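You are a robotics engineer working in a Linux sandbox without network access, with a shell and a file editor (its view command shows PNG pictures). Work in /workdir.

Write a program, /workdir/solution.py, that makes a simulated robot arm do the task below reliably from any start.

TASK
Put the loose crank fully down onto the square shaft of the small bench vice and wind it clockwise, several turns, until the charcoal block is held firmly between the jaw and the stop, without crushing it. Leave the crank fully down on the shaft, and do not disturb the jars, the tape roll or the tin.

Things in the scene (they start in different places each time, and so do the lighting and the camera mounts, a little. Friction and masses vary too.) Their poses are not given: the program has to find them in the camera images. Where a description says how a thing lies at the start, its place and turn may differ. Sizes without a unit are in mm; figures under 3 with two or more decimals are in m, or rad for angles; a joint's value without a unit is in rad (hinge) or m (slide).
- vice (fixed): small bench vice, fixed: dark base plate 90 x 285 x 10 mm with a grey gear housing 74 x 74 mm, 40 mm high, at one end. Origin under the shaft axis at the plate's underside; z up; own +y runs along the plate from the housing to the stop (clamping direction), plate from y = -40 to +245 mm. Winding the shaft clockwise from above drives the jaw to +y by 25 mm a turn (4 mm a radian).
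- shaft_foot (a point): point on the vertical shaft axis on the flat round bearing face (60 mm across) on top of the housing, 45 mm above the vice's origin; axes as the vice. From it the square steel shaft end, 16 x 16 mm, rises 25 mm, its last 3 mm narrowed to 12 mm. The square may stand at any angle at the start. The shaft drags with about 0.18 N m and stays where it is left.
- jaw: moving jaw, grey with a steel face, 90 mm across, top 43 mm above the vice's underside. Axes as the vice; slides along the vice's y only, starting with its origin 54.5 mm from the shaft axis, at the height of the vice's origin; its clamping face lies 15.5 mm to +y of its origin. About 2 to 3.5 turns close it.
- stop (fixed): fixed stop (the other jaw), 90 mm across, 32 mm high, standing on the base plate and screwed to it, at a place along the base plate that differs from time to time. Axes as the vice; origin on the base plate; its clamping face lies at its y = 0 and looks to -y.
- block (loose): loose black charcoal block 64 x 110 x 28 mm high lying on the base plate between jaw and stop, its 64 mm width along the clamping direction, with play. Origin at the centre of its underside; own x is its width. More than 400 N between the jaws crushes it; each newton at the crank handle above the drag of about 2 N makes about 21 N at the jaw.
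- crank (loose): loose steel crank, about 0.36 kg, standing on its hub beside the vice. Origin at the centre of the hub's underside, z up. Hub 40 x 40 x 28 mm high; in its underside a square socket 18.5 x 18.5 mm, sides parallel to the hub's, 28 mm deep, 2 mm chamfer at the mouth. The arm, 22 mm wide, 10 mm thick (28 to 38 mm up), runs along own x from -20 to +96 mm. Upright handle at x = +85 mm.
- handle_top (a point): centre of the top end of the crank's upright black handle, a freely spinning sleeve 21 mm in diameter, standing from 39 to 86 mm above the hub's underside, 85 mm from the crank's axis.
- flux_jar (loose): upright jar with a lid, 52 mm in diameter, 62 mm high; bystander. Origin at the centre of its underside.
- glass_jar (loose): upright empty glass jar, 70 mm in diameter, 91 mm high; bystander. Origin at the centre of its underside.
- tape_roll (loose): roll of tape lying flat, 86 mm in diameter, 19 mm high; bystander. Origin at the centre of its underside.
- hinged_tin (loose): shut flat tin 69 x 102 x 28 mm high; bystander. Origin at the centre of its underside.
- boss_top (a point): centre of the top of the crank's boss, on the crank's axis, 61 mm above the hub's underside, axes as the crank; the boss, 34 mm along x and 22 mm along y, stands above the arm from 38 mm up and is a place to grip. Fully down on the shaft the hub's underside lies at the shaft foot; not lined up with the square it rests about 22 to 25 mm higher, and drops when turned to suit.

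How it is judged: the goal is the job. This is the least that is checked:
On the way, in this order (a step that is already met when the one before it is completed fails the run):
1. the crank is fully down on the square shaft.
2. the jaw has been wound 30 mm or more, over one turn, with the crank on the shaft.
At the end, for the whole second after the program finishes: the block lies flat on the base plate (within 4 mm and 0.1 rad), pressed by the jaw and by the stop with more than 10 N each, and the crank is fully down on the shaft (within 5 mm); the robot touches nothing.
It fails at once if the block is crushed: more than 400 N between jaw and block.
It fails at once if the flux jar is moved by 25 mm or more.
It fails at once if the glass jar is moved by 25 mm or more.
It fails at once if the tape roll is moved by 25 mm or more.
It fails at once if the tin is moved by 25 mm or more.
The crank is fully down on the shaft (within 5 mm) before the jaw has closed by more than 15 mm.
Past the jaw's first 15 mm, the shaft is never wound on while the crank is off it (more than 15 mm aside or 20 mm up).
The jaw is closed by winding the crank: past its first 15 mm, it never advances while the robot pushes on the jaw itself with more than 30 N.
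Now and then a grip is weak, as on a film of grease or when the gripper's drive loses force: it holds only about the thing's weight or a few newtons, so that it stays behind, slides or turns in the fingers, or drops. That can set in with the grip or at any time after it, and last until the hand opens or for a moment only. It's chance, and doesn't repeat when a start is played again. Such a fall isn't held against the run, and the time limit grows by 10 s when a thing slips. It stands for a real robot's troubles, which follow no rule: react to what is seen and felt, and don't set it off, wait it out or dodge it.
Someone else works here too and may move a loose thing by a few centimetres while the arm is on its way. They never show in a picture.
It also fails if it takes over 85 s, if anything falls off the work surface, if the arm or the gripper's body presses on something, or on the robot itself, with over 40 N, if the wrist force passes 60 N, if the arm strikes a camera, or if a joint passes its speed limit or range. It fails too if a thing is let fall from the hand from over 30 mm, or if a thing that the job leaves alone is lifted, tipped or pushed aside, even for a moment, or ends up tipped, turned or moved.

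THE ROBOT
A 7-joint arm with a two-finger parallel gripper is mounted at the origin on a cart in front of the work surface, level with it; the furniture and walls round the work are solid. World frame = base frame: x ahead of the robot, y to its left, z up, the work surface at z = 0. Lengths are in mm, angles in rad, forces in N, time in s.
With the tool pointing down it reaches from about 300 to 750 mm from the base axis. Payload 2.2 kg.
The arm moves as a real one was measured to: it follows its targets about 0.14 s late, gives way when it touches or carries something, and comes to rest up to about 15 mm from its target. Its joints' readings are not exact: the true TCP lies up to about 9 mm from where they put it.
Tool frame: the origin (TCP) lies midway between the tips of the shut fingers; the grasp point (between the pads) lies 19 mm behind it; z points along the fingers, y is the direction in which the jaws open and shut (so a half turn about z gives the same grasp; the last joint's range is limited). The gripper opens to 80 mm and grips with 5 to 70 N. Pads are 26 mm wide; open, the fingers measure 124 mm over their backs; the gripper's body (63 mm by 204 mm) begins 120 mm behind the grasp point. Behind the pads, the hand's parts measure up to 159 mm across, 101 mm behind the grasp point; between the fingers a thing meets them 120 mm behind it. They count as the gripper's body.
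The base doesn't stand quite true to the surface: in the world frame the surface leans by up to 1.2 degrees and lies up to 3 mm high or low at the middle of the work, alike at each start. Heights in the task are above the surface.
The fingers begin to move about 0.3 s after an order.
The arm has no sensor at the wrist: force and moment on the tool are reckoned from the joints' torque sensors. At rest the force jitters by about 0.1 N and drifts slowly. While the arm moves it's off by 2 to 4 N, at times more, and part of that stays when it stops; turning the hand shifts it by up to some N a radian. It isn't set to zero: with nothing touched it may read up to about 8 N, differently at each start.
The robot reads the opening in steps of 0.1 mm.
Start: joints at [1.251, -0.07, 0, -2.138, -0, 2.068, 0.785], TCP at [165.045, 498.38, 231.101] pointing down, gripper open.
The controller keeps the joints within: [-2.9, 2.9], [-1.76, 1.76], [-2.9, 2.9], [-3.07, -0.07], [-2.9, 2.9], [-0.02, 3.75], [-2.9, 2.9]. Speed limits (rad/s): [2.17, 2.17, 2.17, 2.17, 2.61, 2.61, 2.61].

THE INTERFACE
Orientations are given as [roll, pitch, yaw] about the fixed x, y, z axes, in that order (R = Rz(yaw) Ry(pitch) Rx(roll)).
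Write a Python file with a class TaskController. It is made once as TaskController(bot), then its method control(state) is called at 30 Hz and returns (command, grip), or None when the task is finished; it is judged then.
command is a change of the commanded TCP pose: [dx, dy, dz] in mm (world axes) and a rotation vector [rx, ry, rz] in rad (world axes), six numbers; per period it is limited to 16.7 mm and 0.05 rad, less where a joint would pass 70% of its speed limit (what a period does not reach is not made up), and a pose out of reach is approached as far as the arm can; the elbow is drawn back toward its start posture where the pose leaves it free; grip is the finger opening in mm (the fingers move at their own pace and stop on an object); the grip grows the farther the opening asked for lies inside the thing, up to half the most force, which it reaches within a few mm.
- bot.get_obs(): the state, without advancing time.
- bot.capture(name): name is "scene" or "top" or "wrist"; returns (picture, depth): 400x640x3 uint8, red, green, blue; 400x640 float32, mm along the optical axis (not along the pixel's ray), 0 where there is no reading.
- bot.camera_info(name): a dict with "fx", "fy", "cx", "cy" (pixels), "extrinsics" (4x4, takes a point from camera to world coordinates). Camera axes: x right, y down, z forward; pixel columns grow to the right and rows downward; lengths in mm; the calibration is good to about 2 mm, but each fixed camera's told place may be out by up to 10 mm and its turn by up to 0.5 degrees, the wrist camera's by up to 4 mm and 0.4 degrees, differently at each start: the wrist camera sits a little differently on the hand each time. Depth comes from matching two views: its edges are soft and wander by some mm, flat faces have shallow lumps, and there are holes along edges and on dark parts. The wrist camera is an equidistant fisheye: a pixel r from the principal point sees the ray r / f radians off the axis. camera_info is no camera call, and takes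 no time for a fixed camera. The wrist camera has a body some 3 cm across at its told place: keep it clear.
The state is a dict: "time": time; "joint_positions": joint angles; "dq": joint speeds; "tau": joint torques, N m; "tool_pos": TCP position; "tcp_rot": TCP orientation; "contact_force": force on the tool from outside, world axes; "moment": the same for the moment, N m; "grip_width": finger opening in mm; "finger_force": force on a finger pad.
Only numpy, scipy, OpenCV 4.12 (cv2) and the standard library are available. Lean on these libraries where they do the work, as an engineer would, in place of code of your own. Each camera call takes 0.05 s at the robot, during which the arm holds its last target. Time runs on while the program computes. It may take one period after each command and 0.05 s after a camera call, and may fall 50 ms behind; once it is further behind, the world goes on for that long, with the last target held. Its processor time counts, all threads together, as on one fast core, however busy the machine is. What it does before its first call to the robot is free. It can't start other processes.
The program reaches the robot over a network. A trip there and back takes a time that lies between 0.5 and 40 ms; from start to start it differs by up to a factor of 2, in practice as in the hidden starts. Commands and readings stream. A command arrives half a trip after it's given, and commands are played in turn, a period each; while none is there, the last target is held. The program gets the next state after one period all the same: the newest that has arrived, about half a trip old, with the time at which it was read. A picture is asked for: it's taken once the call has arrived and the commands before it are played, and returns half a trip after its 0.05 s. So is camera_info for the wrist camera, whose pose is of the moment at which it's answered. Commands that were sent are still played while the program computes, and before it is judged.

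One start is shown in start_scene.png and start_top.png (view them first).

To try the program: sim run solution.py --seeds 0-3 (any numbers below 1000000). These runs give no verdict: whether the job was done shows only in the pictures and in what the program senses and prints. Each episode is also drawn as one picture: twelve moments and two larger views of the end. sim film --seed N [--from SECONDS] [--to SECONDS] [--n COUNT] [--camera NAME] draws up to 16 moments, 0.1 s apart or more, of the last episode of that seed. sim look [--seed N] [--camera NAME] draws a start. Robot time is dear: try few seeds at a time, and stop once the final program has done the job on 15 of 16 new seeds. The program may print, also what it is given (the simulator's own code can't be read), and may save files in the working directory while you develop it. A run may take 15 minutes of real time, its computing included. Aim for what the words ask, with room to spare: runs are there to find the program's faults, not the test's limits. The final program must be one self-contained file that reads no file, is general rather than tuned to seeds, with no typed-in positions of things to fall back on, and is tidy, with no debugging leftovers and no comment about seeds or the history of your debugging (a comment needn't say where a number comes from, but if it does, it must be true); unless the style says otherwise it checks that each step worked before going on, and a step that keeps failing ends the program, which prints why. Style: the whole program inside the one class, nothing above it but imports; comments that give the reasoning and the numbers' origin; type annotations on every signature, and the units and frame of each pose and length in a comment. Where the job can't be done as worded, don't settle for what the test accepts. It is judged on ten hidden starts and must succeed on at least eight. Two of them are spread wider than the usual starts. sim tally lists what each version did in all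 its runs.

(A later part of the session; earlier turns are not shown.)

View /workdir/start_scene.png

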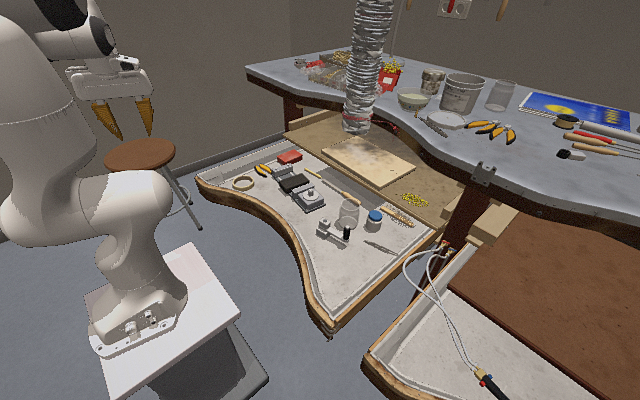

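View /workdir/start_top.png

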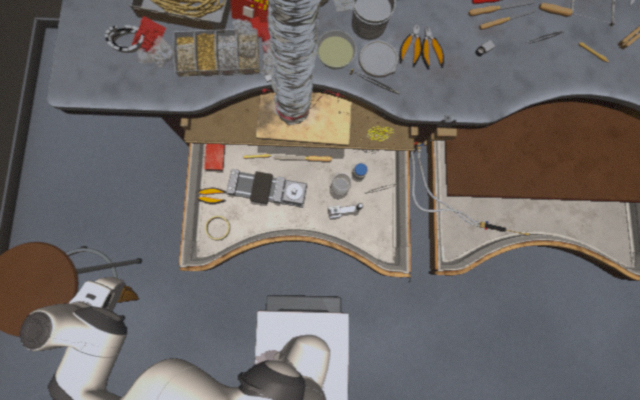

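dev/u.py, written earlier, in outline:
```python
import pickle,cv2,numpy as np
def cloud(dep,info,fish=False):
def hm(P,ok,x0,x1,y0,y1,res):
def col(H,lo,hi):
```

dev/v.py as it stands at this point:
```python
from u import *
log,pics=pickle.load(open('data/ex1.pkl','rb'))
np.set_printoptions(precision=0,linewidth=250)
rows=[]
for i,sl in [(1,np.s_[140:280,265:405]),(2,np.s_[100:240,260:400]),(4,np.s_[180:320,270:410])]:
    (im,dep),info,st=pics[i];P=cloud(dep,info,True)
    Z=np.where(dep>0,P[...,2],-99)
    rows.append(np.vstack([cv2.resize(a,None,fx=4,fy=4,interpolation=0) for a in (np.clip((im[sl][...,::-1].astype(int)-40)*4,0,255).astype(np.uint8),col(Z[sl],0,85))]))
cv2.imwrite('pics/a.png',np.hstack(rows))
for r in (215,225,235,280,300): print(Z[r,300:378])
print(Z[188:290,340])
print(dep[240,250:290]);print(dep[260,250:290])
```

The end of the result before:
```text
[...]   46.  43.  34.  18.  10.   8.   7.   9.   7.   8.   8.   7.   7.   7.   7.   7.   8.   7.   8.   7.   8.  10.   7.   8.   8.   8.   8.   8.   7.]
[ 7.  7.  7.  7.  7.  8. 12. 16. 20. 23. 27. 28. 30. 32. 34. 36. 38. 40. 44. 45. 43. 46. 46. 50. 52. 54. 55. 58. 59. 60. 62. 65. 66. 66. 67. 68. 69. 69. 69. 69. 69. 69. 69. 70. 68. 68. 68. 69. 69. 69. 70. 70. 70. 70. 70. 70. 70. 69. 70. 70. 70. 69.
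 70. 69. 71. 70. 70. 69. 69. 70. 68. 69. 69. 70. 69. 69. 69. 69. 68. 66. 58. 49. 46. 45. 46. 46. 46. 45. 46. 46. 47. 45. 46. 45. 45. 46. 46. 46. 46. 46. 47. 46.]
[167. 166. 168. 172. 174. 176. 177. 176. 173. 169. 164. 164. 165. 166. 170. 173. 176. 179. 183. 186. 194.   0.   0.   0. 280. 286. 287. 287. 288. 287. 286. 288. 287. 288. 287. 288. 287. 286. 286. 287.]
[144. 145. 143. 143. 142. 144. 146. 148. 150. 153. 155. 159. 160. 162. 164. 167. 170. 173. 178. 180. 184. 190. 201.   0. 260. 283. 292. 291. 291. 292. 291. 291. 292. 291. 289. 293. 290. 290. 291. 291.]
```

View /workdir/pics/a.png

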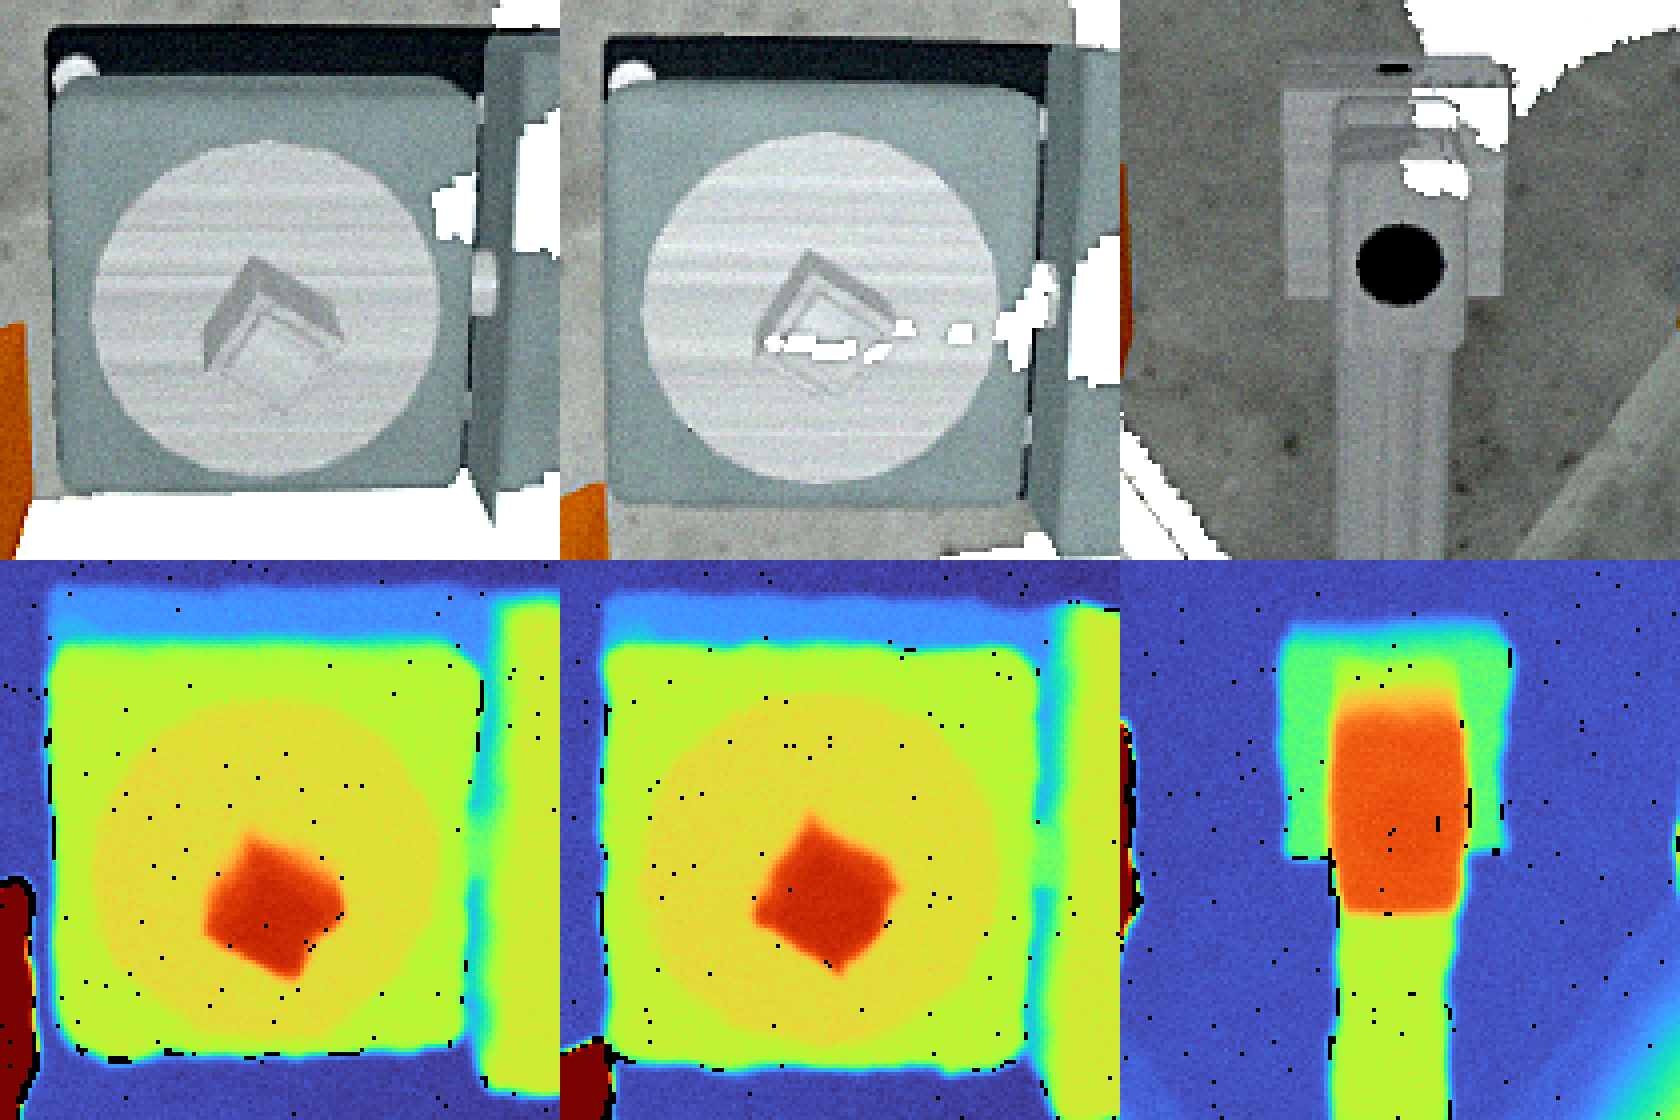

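```bash
cd /workdir; cat > solution.py <<'E'
from collections import deque
from types import SimpleNamespace
from typing import Any, Generator, Optional

import cv2
import numpy as np
from scipy.spatial.transform import Rotation


class TaskController:
    Steps = Generator[None, None, Any]
    DT = 1 / 30
    LAG = 5

    CRANK = (("box", 0, 0, 20, 20, 0, 28), ("box", 38, 0, 58, 11, 28, 38),
             ("box", 0, 0, 17, 11, 38, 61), ("round", 85, 0, 10.5, 10.5, 39, 86))
    VICE = (("box", 0, 102.5, 45, 142.5, 0, 10), ("box", 0, 0, 37, 37, 10, 40),
            ("round", 0, 0, 30, 30, 40, 45), ("round", 0, 0, 8.5, 8.5, 45, 69),
            ("box", 0, 58, 45, 12, 10, 43))
    SHAFT = (("round", 0, 0, 30, 30, -5, 0), ("box", 0, 0, 8, 8, 0, 22), ("box", 0, 0, 6, 6, 22, 25))

    def __init__(self, bot: Any) -> None:
        cv2.setNumThreads(1)
        self.bot = bot
        self.rays = {}

    @staticmethod
    def _pose(pos: Any = (0, 0, 0), turn: Any = (0, 0, 0)) -> np.ndarray:
        pose = np.eye(4)
        pose[:3, :3] = Rotation.from_rotvec(turn).as_matrix()
        pose[:3, 3] = pos
        return pose

    @staticmethod
    def _apply(pose: np.ndarray, points: Any) -> np.ndarray:
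        return np.asarray(points) @ pose[:3, :3].T + pose[:3, 3]

    @staticmethod
    def _yaw(pose: np.ndarray) -> float:
        return float(np.arctan2(pose[1, 0], pose[0, 0]))

    def _look(self, name: str) -> SimpleNamespace:
        picture, depth = self.bot.capture(name)
        info = self.bot.camera_info(name)
        if name not in self.rays:
            v, u = np.indices(depth.shape)
            x, y = (u - info["cx"]) / info["fx"], (v - info["cy"]) / info["fy"]
            if name == "wrist":
                angle = np.hypot(x, y) + 1e-9
                x, y = x * np.tan(angle) / angle, y * np.tan(angle) / angle
            self.rays[name] = np.dstack([x, y, np.ones_like(x)]).astype(np.float32)
        good = depth > 0
        if name == "wrist":
            red, blue = picture[..., 0].astype(np.int16), picture[..., 2].astype(np.int16)
            fingers = (red > 2 * blue + 10) & (depth < 215)
            fingers = cv2.morphologyEx(fingers.astype(np.uint8), cv2.MORPH_OPEN, np.ones((3, 3), np.uint8))
            good &= cv2.dilate(fingers, np.ones((9, 9), np.uint8)) == 0
        return SimpleNamespace(picture=picture, depth=depth, good=good, rays=self.rays[name], info=info,
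                               pose=np.array(info["extrinsics"], float))

    def _cloud(self, view: SimpleNamespace, step: int = 1) -> np.ndarray:
        good = view.good[::step, ::step]
        return self._apply(view.pose, view.rays[::step, ::step][good] * view.depth[::step, ::step][good][:, None])

    @staticmethod
    def _cast(parts: tuple, origin: np.ndarray, rays: np.ndarray) -> np.ndarray:
        ox, oy, oz = (float(c) for c in origin)
        dx, dy, dz = (np.where(r == 0, np.float32(1e-9), r) for r in np.moveaxis(rays, -1, 0))
        depth = np.full(dx.shape, np.inf, np.float32)
        for shape, x, y, half_x, half_y, bottom, top in parts:
            spans = [((bottom - oz) / dz, (top - oz) / dz)]
            if shape == "box":
                spans += [((x - half_x - ox) / dx, (x + half_x - ox) / dx),
                          ((y - half_y - oy) / dy, (y + half_y - oy) / dy)]
            else:
                square = dx * dx + dy * dy
                middle = ((x - ox) * dx + (y - oy) * dy) / square
                half = np.sqrt(np.maximum(middle ** 2 - ((x - ox) ** 2 + (y - oy) ** 2 - half_x ** 2) / square, 0))
                spans.append((middle - half, middle + half))
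            enter = np.maximum.reduce([np.minimum(a, b) for a, b in spans])
            leave = np.minimum.reduce([np.maximum(a, b) for a, b in spans])
            depth = np.where((enter < leave) & (enter > 0), np.minimum(depth, enter), depth)
        return depth

    @staticmethod
    def _project(view: SimpleNamespace, points: np.ndarray) -> np.ndarray:
        across = np.hypot(points[:, 0], points[:, 1]) + 1e-9
        scale = np.arctan2(across, points[:, 2]) / across
        info = view.info
        return points[:, :2] * scale[:, None] * [info["fx"], info["fy"]] + [info["cx"], info["cy"]]

    def _fit(self, view: SimpleNamespace, parts: tuple, pose: np.ndarray, extent: tuple, spread: Any,
             blurs: tuple = (3, 3, 3, 2, 2, 1, 1, 1)) -> tuple[np.ndarray, float]:
        seen = np.linalg.inv(view.pose) @ pose
        corners = np.array(np.meshgrid(*extent)).reshape(3, -1).T
        pixels = self._project(view, self._apply(seen, corners))
        size = view.depth.shape[::-1]
        low = np.clip(pixels.min(0) - 12, 0, size).astype(int)
        high = np.clip(pixels.max(0) + 12, 0, size).astype(int)
        window = np.s_[low[1]:high[1], low[0]:high[0]]
        if (high - low).min() < 16:
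            return pose, 0.0
        rays, good = view.rays[window], view.good[window]
        weight = good.astype(np.float32)
        depth = view.depth[window] * weight
        behind = cv2.dilate(cv2.medianBlur(depth, 3), np.ones((9, 9), np.uint8))

        def soften(image: np.ndarray, blur: float) -> np.ndarray:
            return (cv2.GaussianBlur(image * weight, (0, 0), blur)
                    / np.maximum(cv2.GaussianBlur(weight, (0, 0), blur), 1e-3))

        stiffness = np.diag(1 / np.square(spread))
        moved, share = np.zeros(6), 0.0
        for blur in blurs:
            back = np.linalg.inv(seen)
            model = self._cast(parts, back[:3, 3], rays @ seen[:3, :3].astype(np.float32))
            hit = np.isfinite(model)
            nearest = cv2.erode(np.where(hit, model, np.float32(1e4)), np.ones((2 * blur + 3,) * 2, np.uint8))
            drawn = np.where(hit, model, np.where(behind > 0, behind, nearest + 30).clip(0, 1500))
            drawn = soften(cv2.GaussianBlur(drawn, (0, 0), 1.1), blur)
            use = good & (nearest < 1e4)
            if (use & hit).sum() < 200:
                return pose, 0.0
            error = (soften(depth, blur) - drawn)[use]
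            slope = np.stack([g[use] for g in np.gradient(drawn)[::-1]], 1)
            points = rays[use] * np.where(hit & (model < nearest + 8), model, nearest)[use][:, None]
            here = self._project(view, points)
            pull = np.stack([-(slope * (self._project(view, points + axis) - here)).sum(1) for axis in np.eye(3)], 1)
            pull[:, 2] += hit[use]
            pull = pull @ seen[:3, :3]
            jacobian = np.c_[pull, np.cross(self._apply(back, points), pull)]
            noise = 1.0 * blur ** 2 + (slope ** 2).sum(1) * blur ** 2
            trust = 1 / (noise + error ** 2 / 2) / 50
            step = np.linalg.solve(jacobian.T @ (jacobian * trust[:, None]) + stiffness,
                                   jacobian.T @ (error * trust) - stiffness @ moved)
            moved += step
            seen = seen @ self._pose(step[:3], step[3:])
            share = float(np.mean(error ** 2 < 6 * noise))
        return view.pose @ seen, share
E
cat > dev/t.py <<'E'
from u import *
import sys,time;sys.path.insert(0,'.')
from solution import *
log,pics=pickle.load(open('data/ex1.pkl','rb'))
class B:
    def capture(s,n): return s.p[0]
    def camera_info(s,n): return s.p[1]
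b=B();c=TaskController(b)
np.set_printoptions(precision=3)
def show(T,s): print(T[:3,3],Rotation.from_matrix(T[:3,:3]).as_euler('xyz'),round(s,2))
for i in (0,1,2):
    b.p=pics[i];v=c._look('wrist')
    for d in ([0,0,0,0],[4,-3,2,.05],[-4,4,-2,-.05]):
        t=time.time()
        T,s=c._fit(v,c.VICE,c._pose(np.add([577,-52,6],d[:3]),[0,0,-.13+d[3]]),((-45,45),(-40,45),(0,70)),[10,10,10,.03,.03,.2]);show(T,s)
    print(time.time()-t)
    for a in (0,.4,.8,1.2):
        S,s=c._fit(v,c.SHAFT,T@c._pose([0,0,45],[0,0,a]),((-10,10),(-10,10),(0,25)),[3,3,3,.001,.001,3],(2,2,2,1,1,1));show(S,s)
    P=c._apply(np.linalg.inv(T),c._cloud(v));P=P[abs(P[:,0])<20]
    im=np.zeros((300,1600),np.uint8);q=np.c_[(80-P[:,2])*3,(P[:,1]+50)*5].astype(int);q=q[(q>=0).all(1)&(q<im.shape).all(1)];im[q[:,0],q[:,1]]=255
    im[:,::50]=90;im[::30]=90
    ims=[im] if i==0 else ims+[im]
cv2.imwrite('pics/a.png',np.vstack(ims))
for i in (3,4,5,6):
    b.p=pics[i];v=c._look('wrist')
    for d in ([0,0,0,0],[4,-3,2,.05],[-4,4,-2,-.05]):
        t=time.time()
        T,s=c._fit(v,c.CRANK,c._pose(np.add([467,-244,7],d[:3]),[0,0,-2.64+d[3]]),((-20,96),(-20,20),(0,86)),[10,10,10,.1,.1,.2]);show(T,s)
    print(time.time()-t)
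E
python3 dev/t.py
```

View /workdir/pics/a.png

```text
[580.065 -59.409   5.978] [-0.014 -0.005 -0.147] 0.93
[580.063 -59.387   5.98 ] [-0.013 -0.005 -0.146] 0.93
[580.058 -59.459   5.978] [-0.014 -0.005 -0.146] 0.93
0.047876834869384766
[580.528 -58.332  51.083] [-0.012 -0.009 -0.459] 0.98
[580.452 -58.013  51.075] [-0.015  0.003  0.366] 0.96
[580.722 -58.181  51.099] [-0.012  0.009  0.787] 0.99
[580.456 -58.199  51.066] [-0.011  0.01   0.903] 1.0
[579.802 -59.159   6.033] [-0.016 -0.006 -0.149] 0.91
[579.797 -59.149   6.034] [-0.015 -0.006 -0.148] 0.91
[579.807 -59.162   6.033] [-0.017 -0.007 -0.148] 0.92
0.052823543548583984
[579.782 -58.078  51.122] [-0.015 -0.011 -0.437] 0.96
[580.056 -57.452  51.128] [-0.018  0.005  0.494] 0.95
[580.123 -57.789  51.129] [-0.015  0.011  0.852] 0.99
[579.959 -57.849  51.109] [-0.014  0.012  0.904] 1.0
[579.94  -59.381   6.19 ] [-0.017 -0.007 -0.151] 0.9
[579.948 -59.349   6.193] [-0.015 -0.007 -0.152] 0.9
[579.91  -59.402   6.188] [-0.018 -0.008 -0.152] 0.91
0.060080766677856445
[579.901 -58.025  51.269] [-0.012 -0.015 -0.615] 0.99
[580.061 -57.896  51.267] [-0.019  0.002  0.369] 0.94
[579.989 -58.057  51.267] [-0.016  0.011  0.861] 1.0
[579.918 -58.071  51.273] [-0.016  0.011  0.888] 1.0
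[ 459.916 -250.36     7.773] [ 0.01  -0.002 -2.627] 0.96
[ 459.93  -250.38     7.776] [ 0.01  -0.002 -2.627] 0.96
[ 459.93  -250.375    7.784] [ 0.01  -0.002 -2.627] 0.96
0.02447223663330078
[ 460.307 -249.761    7.644] [ 0.011 -0.003 -2.623] 0.95
[ 460.308 -249.763    7.639] [ 0.011 -0.003 -2.623] 0.95
[ 460.319 -249.792    7.646] [ 0.012 -0.003 -2.623] 0.94
0.02968001365661621
[ 460.169 -249.826    7.698] [ 0.004 -0.003 -2.628] 0.96
[ 460.15  -249.836    7.672] [ 0.002 -0.003 -2.629] 0.96
[ 460.174 -249.864    7.671] [ 0.003 -0.003 -2.629] 0.96
0.03002786636352539
[ 460.483 -250.152    7.518] [ 0.011  0.003 -2.622] 1.0
[ 460.493 -250.169    7.523] [ 0.011  0.003 -2.621] 1.0
[ 460.472 -250.133    7.508] [ 0.011  0.003 -2.624] 1.0
0.016925573348999023
```

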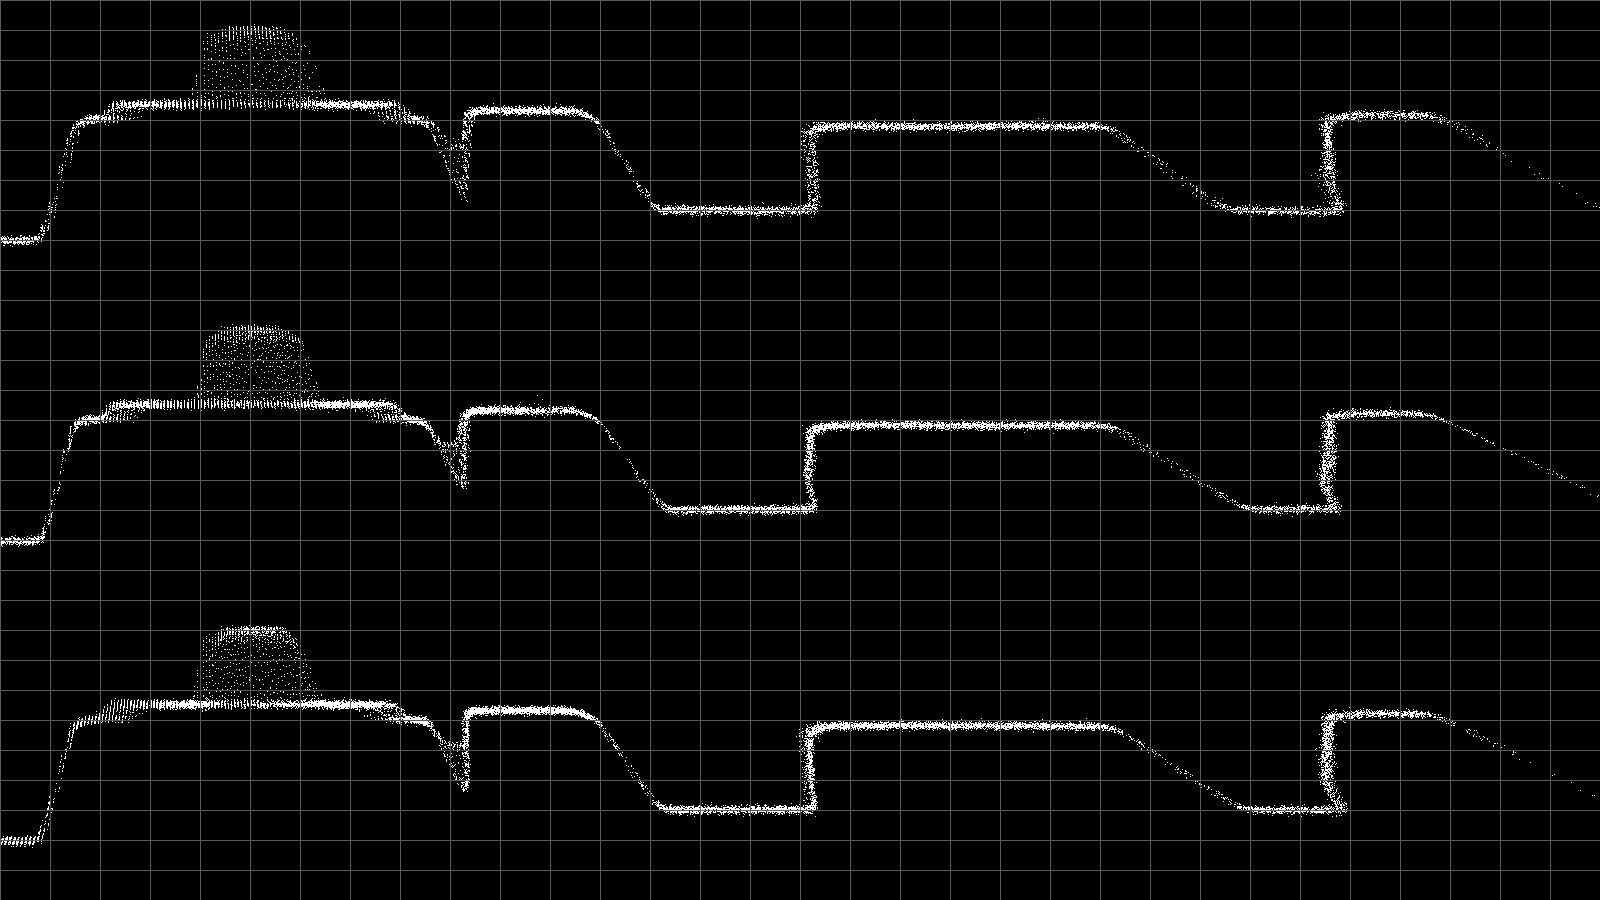

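```bash
cd /workdir; cat > dev/v.py <<'E'
from u import *
log,pics=pickle.load(open('data/ex1.pkl','rb'))
t=np.array([l[0]['time'] for l in log]);g=lambda k:np.array([l[0][k] for l in log])
p=np.array([l[1] for l in log]);yaw=np.array([l[2] for l in log]);m=g('tool_pos');q=g('joint_positions')
np.set_printoptions(precision=2)
for i in range(0,400,30): print(q[i],m[i],(np.arctan2(m[i,1],m[i,0])+.785-g('tcp_rot')[i,2]).round(2))
from scipy.signal import lfilter
for d in range(0,5):
  r=[]
  for a in (.15,.2,.25,.3,.4,.5,.7,1):
    x=np.vstack([np.repeat(p[:1],d,0),p])[:len(p)]-p[0]
    y=lfilter([a],[1,a-1],x,axis=0)+p[0]
    r.append(np.sqrt(((y-m)[:380]**2).sum(1).mean()))
  print(d,np.array(r))
E
python3 dev/v.py
```

```text
[ 1.25 -0.07 -0.   -2.14 -0.    2.07  0.79] [165.62 498.38 230.98] 0.79
[ 1.09 -0.17 -0.27 -2.3  -0.05  2.12 -0.29] [328.75 349.55 208.37] -0.33
[ 0.87 -0.15 -0.4  -2.31 -0.06  2.17 -1.17] [435.05 217.89 195.04] -1.21
[ 0.46  0.12 -0.51 -2.15  0.07  2.25 -2.24] [552.78 -26.72 148.22] -2.19
[ 0.26  0.2  -0.37 -2.06  0.1   2.25 -2.37] [576.72 -52.92 136.28] -2.3
[ 0.15  0.28 -0.25 -2.07  0.1   2.33 -2.37] [579.25 -52.96  92.64] -2.3
[ 0.08  0.29 -0.17 -2.05  0.08  2.34 -2.37] [589.69 -50.98  95.48] -2.31
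[ 0.03  0.33 -0.12 -1.99  0.07  2.32 -2.36] [606.97 -51.99  92.9 ] -2.31
[-0.    0.27 -0.1  -1.91  0.04  2.18 -2.32] [612.61 -54.39 155.32] -2.29
[-0.06  0.2  -0.17 -2.03  0.04  2.22 -1.55] [ 566.32 -127.35  142.37] -1.52
[-0.17  0.13 -0.25 -2.18  0.04  2.29 -0.52] [ 496.47 -222.53  127.56] -0.49
[-0.26  0.11 -0.22 -2.21  0.04  2.3  -0.24] [ 477.9  -246.77  123.6 ] -0.2
[-0.32  0.13 -0.16 -2.26  0.04  2.38 -0.24] [ 472.54 -244.05  101.33] -0.2
[-0.37  0.15 -0.11 -2.26  0.04  2.4  -0.24] [ 472.57 -243.48   89.59] -0.2
0 [ 9.51  8.25 10.2  12.24 15.26 17.22 19.53 21.3 ]
1 [12.09  8.07  7.99  9.17 11.6  13.36 15.53 17.23]
2 [15.48 10.04  7.91  7.59  8.69  9.99 11.83 13.37]
3 [19.25 13.22 10.01  8.38  7.48  7.78  8.83  9.98]
4 [23.2  16.94 13.3  11.05  8.72  7.81  7.47  7.77]
```

```bash
cd /workdir; python3 - <<'E'
s=open('solution.py').read()
head,rest=s.split('    @staticmethod\n    def _pose',1)
head='''from collections import deque
from types import SimpleNamespace
from typing import Any, Callable, Generator, Optional

import cv2
import numpy as np
from scipy.spatial.transform import Rotation


class TaskController:
    Steps = Generator[None, None, Any]
    DT = 1 / 30

    CRANK = (("box", 0, 0, 20, 20, 0, 28), ("box", 38, 0, 58, 11, 28, 38),
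             ("box", 0, 0, 17, 11, 38, 61), ("round", 85, 0, 10.5, 10.5, 39, 86))
    HOUSING = (("box", 0, 0, 45, 40, 0, 10), ("box", 0, 0, 37, 37, 10, 40),
               ("round", 0, 0, 30, 30, 40, 45), ("round", 0, 0, 8.5, 8.5, 45, 69))
    JAW = (("box", 0, 56.5, 45, 13.5, 0, 43),)
    SHAFT = (("round", 0, 0, 30, 30, -5, 0), ("box", 0, 0, 8, 8, 0, 22), ("box", 0, 0, 6, 6, 22, 25))
    STOP = (("box", 0, 12.5, 45, 12.5, 10, 42),)
    CRANK_EXTENT = ((-20, 96), (-20, 20), (0, 86))
    FOOT = 45.0
    RADIUS = 85.0
    CELL = 4.0
    MAP_CORNER = np.array([240.0, -480.0])
    MAP_SHAPE = (140, 240)
    LEAN = 0.2

    def __init__(self, bot: Any) -> None:
        cv2.setNumThreads(1)
        self.bot = bot
        self.rays = {}
        self.vice_template = self._template(self.HOUSING + self.JAW, np.eye(4), 9)
        self.crank_template = self._template(self.CRANK, np.eye(4), 7)
        self._read(bot.get_obs())
        self.mount = np.linalg.inv(self.tool) @ np.array(bot.camera_info("wrist")["extrinsics"])
        self.goal = self.here.copy()
        self.expected = self.here.copy()
        self.recent_goals = deque([self.here.copy()] * 2)
        self.sent = self.tool.copy()
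        self.bias = np.zeros(6)
        self.servo = np.ones(6)
        self.opening = 80.0
        self.job = self._job()

    def control(self, state: dict) -> Optional[tuple[np.ndarray, float]]:
        self._read(state)
        try:
            next(self.job)
        except StopIteration:
            return None
        except RuntimeError as reason:
            self._say(f"giving up: {reason}")
            return None
        self.recent_goals.append(self.goal.copy())
        self.expected += 0.3 * (self.recent_goals.popleft() - self.expected)
        error = self.expected - self.here
        fine = np.array([0.8] * 3 + [0.004] * 3)
        rate = 3.5 * error + 6 * fine * np.tanh(error / fine)
        most = np.array([22] * 3 + [0.06] * 3)
        self.bias = np.clip(self.bias + self.servo * rate * self.DT, -most, most)
        target = self._to_pose(self.goal + self.bias + 0.7 * self.servo * error.clip(-most / 2, most / 2))
        shift = target[:3, 3] - self.sent[:3, 3]
        turn = Rotation.from_matrix(target[:3, :3] @ self.sent[:3, :3].T).as_rotvec()
        shift *= min(1, 16.5 / (np.linalg.norm(shift) + 1e-9))
        turn *= min(1, 0.0495 / (np.linalg.norm(turn) + 1e-9))
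        self.sent[:3, 3] += shift
        self.sent[:3, :3] = Rotation.from_rotvec(turn).as_matrix() @ self.sent[:3, :3]
        return np.r_[shift, turn], self.opening

    def _read(self, state: dict) -> None:
        self.state = state
        self.tool = self._pose(state["tool_pos"], Rotation.from_euler("xyz", state["tcp_rot"]).as_rotvec())
        self.here = self._to_six(self.tool)
        force = np.array(state["contact_force"], float)
        self.force = 0.6 * getattr(self, "force", force) + 0.4 * force

    def _say(self, text: str) -> None:
        print(f"{self.state['time']:5.1f} s  {text}")

    def _to_pose(self, six: np.ndarray) -> np.ndarray:
        return self._pose(six[:3], (six[3], six[4], 0)) @ self._pose(turn=(0, 0, six[5])) @ np.diag([1, -1, -1, 1])

    def _to_six(self, pose: np.ndarray) -> np.ndarray:
        up = -pose[:3, 2]
        tilt = np.cross([0, 0, 1], up) / np.sinc(np.arccos(np.clip(up[2], -1, 1)) / np.pi)
        yaw = self._yaw(self._pose(turn=-tilt) @ pose)
        middle = np.arctan2(pose[1, 3], pose[0, 3]) + np.pi / 4
        return np.r_[pose[:3, 3], tilt[:2], middle + self._wrap(yaw - middle)]

    @staticmethod
    def _wrap(angle: float) -> float:
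        return (angle + np.pi) % (2 * np.pi) - np.pi

    @staticmethod
    def _last_joint(six: np.ndarray) -> float:
        return np.arctan2(six[1], six[0]) + np.pi / 4 - six[5]

    # ---------------------------------------------------------------- motion

    def _wait(self, seconds: float) -> Steps:
        for _ in range(round(seconds / self.DT)):
            yield

    def _move(self, goal: np.ndarray, speed: float = 330, until: Optional[Callable[[], bool]] = None) -> Steps:
        start, span = self.goal.copy(), goal - self.goal
        cruise = max(np.linalg.norm(span[:3]) / speed, np.linalg.norm(span[3:]) / 1.3,
                     abs(self._last_joint(goal) - self._last_joint(start)) / 1.5, self.DT)
        ramp = np.hanning(round(min(0.45, 0.2 + speed / 1000, cruise + 0.2) / self.DT) + 2)[1:-1]
        share = np.cumsum(np.convolve(np.ones(int(np.ceil(cruise / self.DT))), ramp))
        for part in share / share[-1]:
            self.goal = start + part * span
            yield
            if until is not None and until():
                return False
        return True

    def _settle(self, within: float = 1.5, longest: float = 1.2) -> Steps:
        last = self.here
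        for _ in range(round(longest / self.DT)):
            yield
            error, step, last = self.goal - self.here, self.here - last, self.here
            if (np.linalg.norm(error[:3]) < within and np.linalg.norm(error[3:]) < 0.012 * within
                    and np.linalg.norm(step[:3]) < 0.15 and np.linalg.norm(step[3:]) < 0.001):
                return

    def _rise(self, height: float, speed: float = 200) -> Steps:
        goal = self.goal.copy()
        goal[2] = max(goal[2], height)
        yield from self._move(goal, speed)

    def _lower(self, goal: np.ndarray, speed: float, limit: float) -> Steps:
        rest = self.force[2]
        free = yield from self._move(goal, speed, lambda: self.force[2] - rest > limit)
        if not free:
            self.goal[:3] = self.expected[:3] = self.here[:3]
        return free

    def _open(self, opening: float) -> Steps:
        self.opening = opening
        for _ in range(45):
            yield
            if self.state["grip_width"] > min(opening - 3, 34):
                return

    def _close(self, width: float) -> Steps:
        self.opening = 0.0
        widths = deque(maxlen=5)
        for _ in range(45):
            yield
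            widths.append(self.state["grip_width"])
            if len(widths) == 5 and widths[0] - widths[-1] < 0.3 and widths[-1] < 36:
                break
        return abs(self.state["grip_width"] - width) < 4

    # ------------------------------------------------------------------- job

    def _job(self) -> Steps:
        self._survey()
        yield from self._inspect_vice()
        for _ in range(5):
            if (yield from self._pick()) and (yield from self._put_on()):
                if (yield from self._inspect_crank()):
                    break
        else:
            raise RuntimeError("the crank would not go down on the shaft")
        for _ in range(6):
            tight = (yield from self._grip_handle()) and (yield from self._wind())
            yield from self._open(50)
            seated = yield from self._inspect_crank()
            if not seated:
                raise RuntimeError("crank came up")
            if tight:
                self._say("done")
                return
        raise RuntimeError("the vice would not wind tight")

    def _survey(self) -> None:
        view = self._look("top")
        heights, floor = self._height_map(view)
        self.vice, cost = self._match(heights, floor, self.vice_template, np.isfinite(heights))
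        self._say(f"vice {self.vice[:3, 3].round()} {cost:.1f}")
        tall = self._cloud(view, 2)
        tall = tall[(tall[:, 2] > 170) & (tall[:, 0] > self.vice[0, 3]) & (abs(tall[:, 1]) < 350)]
        self.front = float(np.sort(tall[:, 0])[5]) if len(tall) > 5 else np.inf
        self.crank, cost = self._match(heights, floor, self.crank_template, self._distances(self.vice) > 60)
        self._say(f"crank {self.crank[:3, 3].round()} {self._yaw(self.crank):.2f} {cost:.1f} front {self.front:.0f}")

    def _inspect_vice(self) -> Steps:
        yield from self._move(np.r_[self.vice[:3, 3] + [-65, 20, 125], 0, 0, 0.2], 380)
        yield from self._settle(6)
        view = self._look("wrist")
        heights, floor = self._height_map(view)
        self.vice, cost = self._match(heights, floor, self.vice_template, self._distances(self.vice) < 30)
        if not self._measure_shaft(view):
            raise RuntimeError("the shaft was not found")
        points = self._apply(np.linalg.inv(self.vice), self._cloud(view, 2))
        tops = points[(abs(points[:, 0]) < 40) & (abs(points[:, 2] - 42) < 5) & (points[:, 1] < 255), 1]
        stop = self.vice @ self._pose((0, np.percentile(tops, 99.5) - 25, 0))
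        stop, share = self._fit(view, self.STOP, stop, ((-45, 45), (0, 25), (10, 42)), (3, 10, 3, .001, .001, .02))
        travel = (np.linalg.inv(self.vice) @ stop)[1, 3] - 70 - 64
        self.to_wind = travel / 4
        self.wound = 0.0
        self._say(f"vice {self.vice[:3, 3].round(1)} {cost:.1f}; travel {travel:.1f} {share:.2f} {np.percentile(tops, 99.5) - 25-134:.1f}")

    def _measure_housing(self, view: SimpleNamespace) -> bool:
        vice, share = self._fit(view, self.HOUSING, self.vice, ((-37, 37), (-37, 37), (10, 70)),
                                (10, 10, 10, .02, .02, .1), (4, 4, 4, 3, 3, 2, 2, 1, 1))
        self._say(f"  housing {vice[:3, 3].round(1)} {self._yaw(vice):.3f} {share:.2f}")
        if share > 0.5:
            self.vice = vice
        return share > 0.5

    def _measure_shaft(self, view: SimpleNamespace) -> bool:
        if not self._measure_housing(view):
            return False
        points = self._apply(np.linalg.inv(self.vice), self._cloud(view))
        top = points[(np.hypot(points[:, 0], points[:, 1]) < 16) & (abs(points[:, 2] - 65) < 8)]
        if len(top) < 80:
            return False
        spots = top[:, 0] + 1j * top[:, 1]
        angle = np.angle(-np.sum((spots - spots.mean()) ** 4)) / 4
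        self.shaft, share = self._fit(view, self.SHAFT, self.vice @ self._pose((0, 0, self.FOOT), (0, 0, angle)),
                                      ((-22, 22), (-22, 22), (0, 25)), (2, 2, 2, .001, .001, 1), (2, 2, 2, 1, 1, 1, 1))
        self._say(f"  shaft {(np.linalg.inv(self.vice) @ self.shaft)[:3, 3].round(1)} {self._yaw(self.shaft):.3f} (first {angle + self._yaw(self.vice):.3f}) {share:.2f}")
        return share > 0.7

    def _find_crank(self, view: SimpleNamespace) -> bool:
        heights, floor = self._height_map(view)
        near = (self._distances(self.crank) < 130) & (self._distances(self.vice) > 50)
        guess, cost = self._match(heights, floor, self.crank_template, near)
        crank, share = self._fit(view, self.CRANK, guess, self.CRANK_EXTENT, (10, 10, 10, .1, .1, .2))
        self._say(f"  crank {crank[:3, 3].round(1)} {self._yaw(crank):.3f} {cost:.1f} {share:.2f}")
        if share > 0.75:
            self.crank = crank
        return share > 0.75

    def _over_boss(self, height: float) -> np.ndarray:
        options = [self._to_six(self.crank @ self._pose((4, 0, height), (0, 0, turn)) @ np.diag([1, -1, -1, 1]))
                   for turn in (0, np.pi)]
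        return min(options, key=lambda six: abs(six[5] - self.goal[5]) + 10 * (abs(self._last_joint(six)) > 2.55))

    def _pick(self) -> Steps:
        yield from self._open(80)
        yield from self._rise(self.vice[2, 3] + 115)
        yield from self._move(self._over_boss(115))
        for _ in range(4):
            yield from self._settle(5)
            if not self._find_crank(self._look("wrist")):
                return False
            self.opening = 44.0
            goal = self._over_boss(74)
            if np.linalg.norm((goal - self.goal)[:2]) > 20 or abs(goal[5] - self.goal[5]) > 0.3:
                yield from self._rise(self.crank[2, 3] + 105)
                yield from self._move(self._over_boss(105))
                continue
            yield from self._move(goal, 150)
            yield from self._settle(2.5)
            if not self._find_crank(self._look("wrist")):
                return False
            if np.linalg.norm((self._over_boss(74) - goal) * [1, 1, 1, 0, 0, 40]) < 5:
                break
        else:
            return False
        if not (yield from self._lower(self._over_boss(35), 80, 12)):
            return False
        yield from self._settle(1.5, 0.7)
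        self.servo[:] = 0
        gripped = yield from self._close(22)
        self.servo[:] = 1
        self._say(f"grip {self.state['grip_width']:.1f} {self.state['finger_force']:.1f}")
        if not gripped:
            return False
        self.held = np.linalg.inv(self.tool) @ self.crank
        yield from self._rise(self.goal[2] + 100, 150)
        return self._holding()

    def _holding(self) -> bool:
        return abs(self.state["grip_width"] - 22) < 4

    def _measure_held(self, view: SimpleNamespace) -> bool:
        tool = view.pose @ np.linalg.inv(self.mount)
        crank, share = self._fit(view, self.CRANK, tool @ self.held, self.CRANK_EXTENT, (10, 5, 10, .01, .3, .02))
        held = np.linalg.inv(tool) @ crank
        change = np.linalg.inv(self.held) @ held
        self._say(f"  held {held[:3, 3].round(1)} change {change[:3, 3].round(1)} {Rotation.from_matrix(change[:3, :3]).as_rotvec().round(3)} {share:.2f}")
        self.held = held
        return share > 0.7

    def _on_shaft(self, height: float, turn: float) -> np.ndarray:
        return self._to_six(self.shaft @ self._pose((0, 0, height), (0, 0, turn)) @ np.linalg.inv(self.held))

    def _overhang(self, six: np.ndarray) -> float:
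        outline = [(x, y, -150) for x in (-45, 45) for y in (-102, 102)] + [(95, -13, -185)]
        return max(0.0, self._apply(self._to_pose(six), outline)[:, 0].max() - (self.front - 15))

    def _beside_shaft(self, turn: float, side: float) -> np.ndarray:
        return self._to_six(self._to_pose(self._on_shaft(42, turn)) @ self._pose((-42, side, 0)))

    def _put_on(self) -> Steps:
        def effort(choice: tuple[float, float]) -> float:
            beside = self._beside_shaft(*choice)
            return (abs(beside[5] - self.goal[5]) + 0.5 * abs(np.pi - beside[5]) + 0.3 * (choice[1] < 0)
                    + 100 * (abs(self._last_joint(beside)) > 2.3)
                    + self._overhang(beside) + self._overhang(self._on_shaft(0, choice[0])))

        turn, side = min(((k * np.pi / 2, side) for k in range(4) for side in (38, -50)), key=effort)
        for _ in range(3):
            if not (yield from self._move(self._beside_shaft(turn, side), 250, lambda: not self._holding())):
                return False
            yield from self._settle(3)
            view = self._look("wrist")
            before = self._yaw(self.shaft)
            if not self._measure_held(view) or not self._measure_shaft(view):
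                return False
            turn += np.pi / 2 * round(self._wrap(before - self._yaw(self.shaft)) / (np.pi / 2))
            yield from self._move(self._on_shaft(31, turn), 100)
            yield from self._settle(0.9, 1.5)
            self._say(f"  hover error {(self.here - self.goal).round(3)}")
            rest = self.force.copy()
            free = yield from self._lower(self._on_shaft(17, turn), 30, 8)
            if free:
                self.servo[:2] = 0
                yield from self._lower(self._on_shaft(-15, turn), 35, 9)
            self.servo[:] = 0
            yield from self._wait(0.2)
            self.crank = self.tool @ self.held
            left = (np.linalg.inv(self.shaft) @ self.crank)[:3, 3]
            self._say(f"  pressed {left.round(1)} force {(self.force - rest).round(1)}")
            if left[2] < 3:
                yield from self._open(50)
                self.servo[:] = 1
                self.goal = self.here.copy()
                return True
            self.servo[:] = 1
            yield from self._move(self._on_shaft(42, turn), 100)
        return False

    def _leaning(self, position: np.ndarray) -> np.ndarray:
        return np.r_[position, 0, -self.LEAN, np.pi]

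    def _inspect_crank(self) -> Steps:
        foot = self._apply(self.vice, (0, 0, self.FOOT))
        yield from self._rise(foot[2] + 108)
        self.opening = 80.0
        if abs(self.goal[5] - np.pi) > 0.3:
            yield from self._move(self._leaning(np.r_[min(foot[0] + 35, self.front - 140), foot[1], foot[2] + 120]))
        yield from self._move(self._leaning(foot + [35, 0, 120]), 200)
        yield from self._settle(5)
        view = self._look("wrist")
        self._measure_housing(view)
        points = self._apply(np.linalg.inv(self.vice), self._cloud(view, 2))
        reach = np.hypot(points[:, 0], points[:, 1])
        arm = points[(reach > 32) & (reach < 72) & (points[:, 2] > 76) & (points[:, 2] < 115)]
        if len(arm) < 20:
            return False
        angle = np.arctan2(np.median(arm[:, 1]), np.median(arm[:, 0]))
        guess = self.vice @ self._pose((0, 0, np.median(arm[:, 2]) - 38), (0, 0, angle))
        self.crank, share = self._fit(view, self.CRANK, guess, self.CRANK_EXTENT, (5, 5, 10, .05, .05, .2))
        left = (np.linalg.inv(self.vice) @ self.crank)[:3, 3] - [0, 0, self.FOOT]
        self._say(f"on shaft: {left.round(1)} {Rotation.from_matrix(self.vice[:3,:3].T@self.crank[:3,:3]).as_euler('xyz').round(3)} {share:.2f}")
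        return share > 0.6 and np.hypot(left[0], left[1]) < 6 and left[2] < 3

    def _grip_handle(self) -> Steps:
        self.opening = 50.0
        yield from self._move(self._leaning(self._apply(self.crank, (self.RADIUS, 0, 102))), 200)
        yield from self._settle(4, 0.6)
        if not (yield from self._lower(self._leaning(self._apply(self.crank, (self.RADIUS, 0, 52)) + [3, 0, 0]), 90, 12)):
            return False
        yield from self._settle(1.5, 0.7)
        self.rest = self.force.copy()
        self.servo[:3] = 0
        gripped = yield from self._close(21)
        self.servo[:3] = 1
        self._say(f"handle {self.state['grip_width']:.1f} {self.state['finger_force']:.1f}")
        return gripped

    def _wind(self) -> Steps:
        axes = self.vice[:3, :3]
        angle = self._yaw(np.linalg.inv(self.vice) @ self.crank)
        centre = self.here[:3] - self.RADIUS * axes @ [np.cos(angle), np.sin(angle), 0]
        first_centre = centre.copy()
        aim, speed, give, push = angle, 0.0, 0.0, 0.0
        self.servo[:3] = 0
        tight = False
        while True:
            x, y, z = (self.here[:3] - centre) @ axes
            step = self._wrap(angle - np.arctan2(y, x))
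            angle -= step
            self.wound += step
            outward = axes @ [np.cos(angle), np.sin(angle), 0]
            forward = axes @ [np.sin(angle), -np.cos(angle), 0]
            force = self.force - self.rest
            push += 0.4 * (-force @ forward - push)
            centre += 1.2 * max(step, 0) * (np.hypot(x, y) - self.RADIUS) * outward
            self.bias[:3] += self.DT * (1.5 * (force @ outward) * outward + [0, 0, 1.5 * force[2] - 3 * z])
            self.trace = (self.wound, (angle - aim) * 85, push, force @ outward, force[2], np.hypot(x, y) - 85, z, *(centre - first_centre)[:2])
            if not self._holding() or np.linalg.norm(centre - first_centre) > 10:
                self._say("handle slipped")
                break
            if push > 10 or (angle - aim) * self.RADIUS > 45:
                tight = abs(self.wound - self.to_wind) < 1.2
                self._say(f"stall at {self.wound:.2f} of {self.to_wind:.2f}, {push:.1f} N")
                break
            wanted = np.clip((self.to_wind - 0.7 - self.wound) * 150, 25, 115)
            speed = min(wanted, speed + 200 * self.DT)
            aim -= speed / self.RADIUS * self.DT
            self.goal[:3] = centre + self.RADIUS * axes @ [np.cos(aim), np.sin(aim), 0]
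            yield
        yield from self._open(50)
        self.servo[:] = 1
        self.bias[:3] = 0
        self.goal[:3] = self.expected[:3] = self.here[:3]
        return tight

    # ---------------------------------------------------------------- vision

    def _template(self, parts: tuple, rest: np.ndarray, pitch: int) -> SimpleNamespace:
        x, y = np.mgrid[-70:141, -110:111].astype(np.float32)
        eye = 1e4
        rays = np.dstack([x / eye, y / eye, -np.ones_like(x)])
        back = np.linalg.inv(rest)
        heights = np.maximum(eye - self._cast(parts, self._apply(back, (0, 0, eye)), rays @ rest[:3, :3]), 0)
        use = cv2.distanceTransform((heights == 0).astype(np.uint8), cv2.DIST_L2, 3) < 16
        use &= (x % pitch == 0) & (y % pitch == 0)
        heights = cv2.GaussianBlur(heights.astype(np.float32), (0, 0), 4)
        return SimpleNamespace(points=np.c_[x[use], y[use]], heights=heights[use], anchor=heights[70, 110], rest=rest)

    def _height_map(self, view: SimpleNamespace) -> tuple[np.ndarray, np.ndarray]:
        points = self._cloud(view, 2 if view.name == "wrist" else 1)
        cells = np.round((points[:, :2] - self.MAP_CORNER) / self.CELL).astype(int)
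        keep = ((cells >= 0) & (cells < self.MAP_SHAPE)).all(1) & (points[:, 2] > -40) & (points[:, 2] < 170)
        points, cells = points[keep], np.ravel_multi_index(cells[keep].T, self.MAP_SHAPE)
        low = points[(abs(points[:, 2]) < 28) & (abs(points[:, 1]) < 320)][::3]
        terms = np.c_[low[:, :2], np.ones(len(low))]
        floor = np.array([0, 0, np.median(low[:, 2])])
        for band in (10, 6, 4, 3):
            flat = abs(terms @ floor - low[:, 2]) < band
            floor = np.linalg.lstsq(terms[flat], low[flat, 2], rcond=None)[0]
        above = points[:, 2] - points[:, :2] @ floor[:2] - floor[2]
        total, count = (cv2.GaussianBlur(np.bincount(cells, w, np.prod(self.MAP_SHAPE)).reshape(self.MAP_SHAPE), (3, 3), 0.6)
                        for w in (above, np.ones(len(above))))
        return np.where(count > 0.05, total / np.maximum(count, 0.05), np.nan).astype(np.float32), floor

    def _distances(self, pose: np.ndarray) -> np.ndarray:
        cells = np.moveaxis(np.indices(self.MAP_SHAPE), 0, -1)
        return np.linalg.norm(self.MAP_CORNER + self.CELL * cells - pose[:2, 3], axis=-1)

    def _match(self, heights: np.ndarray, floor: np.ndarray, template: SimpleNamespace,
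               allowed: np.ndarray) -> tuple[np.ndarray, float]:
        cells = np.argwhere(allowed & (abs(heights - template.anchor) < 14))
        if not len(cells):
            return np.eye(4), np.inf
        pad = 45
        padded = np.pad(heights, pad, constant_values=np.nan)
        stride = np.array([padded.shape[1], 1])
        angles = np.arange(-np.pi, np.pi, 0.1)
        costs = []
        for angle in angles:
            offsets = np.round(template.points @ self._pose(turn=(0, 0, angle))[:2, :2].T / self.CELL).astype(int)
            miss = abs(padded.ravel()[((cells + pad) @ stride)[:, None] + offsets @ stride] - template.heights)
            costs.append(np.where(np.isnan(miss), np.float32(10), np.minimum(miss, 20)).mean(1))
        best_angle, best_cell = np.unravel_index(np.argmin(costs), (len(angles), len(cells)))
        spot = self.MAP_CORNER + self.CELL * cells[best_cell]
        on_floor = self._pose((*spot, spot @ floor[:2] + floor[2]), (floor[1], -floor[0], 0))
        return on_floor @ self._pose(turn=(0, 0, angles[best_angle])) @ template.rest, float(costs[best_angle][best_cell])

'''
rest=rest.replace("SimpleNamespace(picture=picture,","SimpleNamespace(name=name, picture=picture,")
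open('solution.py','w').write(head+'    @staticmethod\n    def _pose'+rest)
E
cat > dev/dbg_tail.py <<'E'

import pickle as _pk, os as _os
_Base=TaskController
class TaskController(_Base):
    def __init__(s,bot):
        s.log=[];s.pics=[];s.trace=None
        super().__init__(bot)
    def _look(s,n):
        v=super()._look(n);s.pics.append((s.state['time'],n,v.picture,v.depth,v.info));return v
    def control(s,st):
        try: r=super().control(st)
        except Exception:
            import traceback;print(traceback.format_exc());r=None
        s.log.append((st,s.goal.copy(),s.here.copy(),s.expected.copy(),s.bias.copy(),s.trace,s.opening));s.trace=None
        if st['time']>83: r=None
        if r is None:
            k=len([f for f in _os.listdir('data') if f.startswith('run')])
            _pk.dump((s.log,s.pics),open(f'data/run{k}.pkl','wb'));print('log',k)
        return r
E
cat > dev/go.sh <<'E'
cd /workdir; cat solution.py dev/dbg_tail.py $2 > dev/dbg.py; sim run dev/dbg.py --seeds $1
E
cat > dev/p.py <<'E'
from u import *
import sys
log,pics=pickle.load(open(f'data/run{sys.argv[1]}.pkl','rb'))
if len(sys.argv)>2: log=[l for l in log if float(sys.argv[2])<l[0]['time']<float(sys.argv[3])]
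t=np.array([l[0]['time'] for l in log]);g=lambda k:np.array([l[0][k] for l in log]);a=lambda i:np.array([l[i] for l in log])
tr=np.array([l[5] if l[5] is not None else [np.nan]*9 for l in log])
e=a(2)-a(3)
S=[('here-expected',e[:,:3].clip(-10,10)),('rot',e[:,3:].clip(-.04,.04)),('bias',a(4)[:,:3]),('F',g('contact_force')),('w,ff,z/3',np.c_[g('grip_width'),g('finger_force'),a(2)[:,2]/3])]
if np.isfinite(tr).any(): S+=[('push,Fr,Fz',tr[:,2:5]),('lead/5,dr,z,cx,cy',np.c_[tr[:,1]/5,tr[:,5:9]])]
plot(t,S,'pics/a.png',H=200)
ims=[cv2.putText(np.ascontiguousarray(p[2][...,::-1]),f'{p[0]:.1f}',(5,20),0,.7,(0,255,255),2) for p in pics[1:]]
while len(ims)%3: ims.append(ims[0]*0)
cv2.imwrite('pics/b.png',np.vstack([np.hstack(ims[i:i+3]) for i in range(0,len(ims),3)]))
E
bash dev/go.sh 0-0; python3 dev/p.py 0
```

```text
seed 0: ran (66.59 s, 1.12 s of it while the program computed)
  peaks (forces smoothed over 0.04 s; joint_speed as a share of its limit): {'wrist_N': 8.67, 'joint_speed': 0.5}
  printed:
      0.0 s  vice [580. -52.   7.] 3.4
      0.0 s  crank [ 468. -248.    9.] -2.64 4.9 front 745
      3.3 s    housing [577.3 -56.2   6.1] -0.151 0.94
      3.3 s    shaft [-0.1 -0.5 45.2] -0.627 (first -0.689) 0.99
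      3.3 s  vice [577.3 -56.2   6.1] 3.7; travel 80.1 0.96 78.0
      6.1 s    crank [ 460.3 -248.8    7.3] -2.629 4.2 0.96
      7.5 s    crank [ 460.6 -249.7    7.6] -2.624 4.1 0.95
      9.8 s  grip 19.9 35.0
     12.6 s    held [ 1.4 -0.9 34.4] change [-0.2 -1.2  0.1] [-0.     0.004  0.003] 0.99
     12.6 s    housing [576.9 -58.6   6. ] -0.150 0.97
     12.6 s    shaft [-0.3 -0.3 45.1] -0.675 (first -0.683) 0.99
     14.9 s    hover error [-0.707  0.269  0.369 -0.004 -0.     0.001]
     16.5 s    pressed [0.8 0.1 0.1] force [-3.6  0.7  8.4]
     21.2 s    housing [580.7 -59.8   6.9] -0.162 0.51
     21.2 s  on shaft: [ 0.7 -0.3 -0.3] [ 2.000e-03  2.000e-03 -2.087e+00] 0.91
     25.2 s  handle 18.0 35.0
     25.2 s  handle slipped
     28.6 s    housing [580.5 -59.9   6.6] -0.153 0.51
     28.6 s  on shaft: [ 0.6 -0.3 -0.2] [ 0.009  0.005 -2.067] 0.92
     32.6 s  handle 18.0 35.0
     32.6 s  handle slipped
     35.9 s    housing [580.7 -60.    6.7] -0.155 0.51
     35.9 s  on shaft: [ 0.8 -0.  -0.3] [ 0.011  0.005 -2.056] 0.91
     39.9 s  handle 18.0 35.0
     39.9 s  handle slipped
     43.2 s    housing [580.6 -59.7   6.7] -0.157 0.51
     43.2 s  on shaft: [ 0.6 -0.3 -0.3] [ 3.000e-03  2.000e-03 -2.049e+00] 0.92
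     47.2 s  handle 18.0 35.0
     47.2 s  handle slipped
     50.5 s    housing [580.8 -59.8   6.8] -0.150 0.51
     50.5 s  on shaft: [ 0.4 -0.2 -0.4] [ 0.005  0.003 -2.05 ] 0.92
     54.5 s  handle 18.0 35.0
     54.5 s  handle slipped
     57.8 s    housing [580.8 -59.8   6.8] -0.158 0.50
     57.8 s  on shaft: [ 0.3  0.2 -0.3] [-2.00e-03  3.00e-03 -2.04e+00] 0.91
     61.8 s  handle 18.0 35.0
     61.8 s  handle slipped
     65.1 s    housing [580.8 -59.9   6.8] -0.165 0.52
     65.1 s  on shaft: [ 0.6  0.1 -0.3] [ 7.000e-03  2.000e-03 -2.026e+00] 0.92
     65.1 s  giving up: the vice would not wind tight
    log 0
seed 0 drawn, picture: /workdir/pics/film_10_0.png
1 run
```

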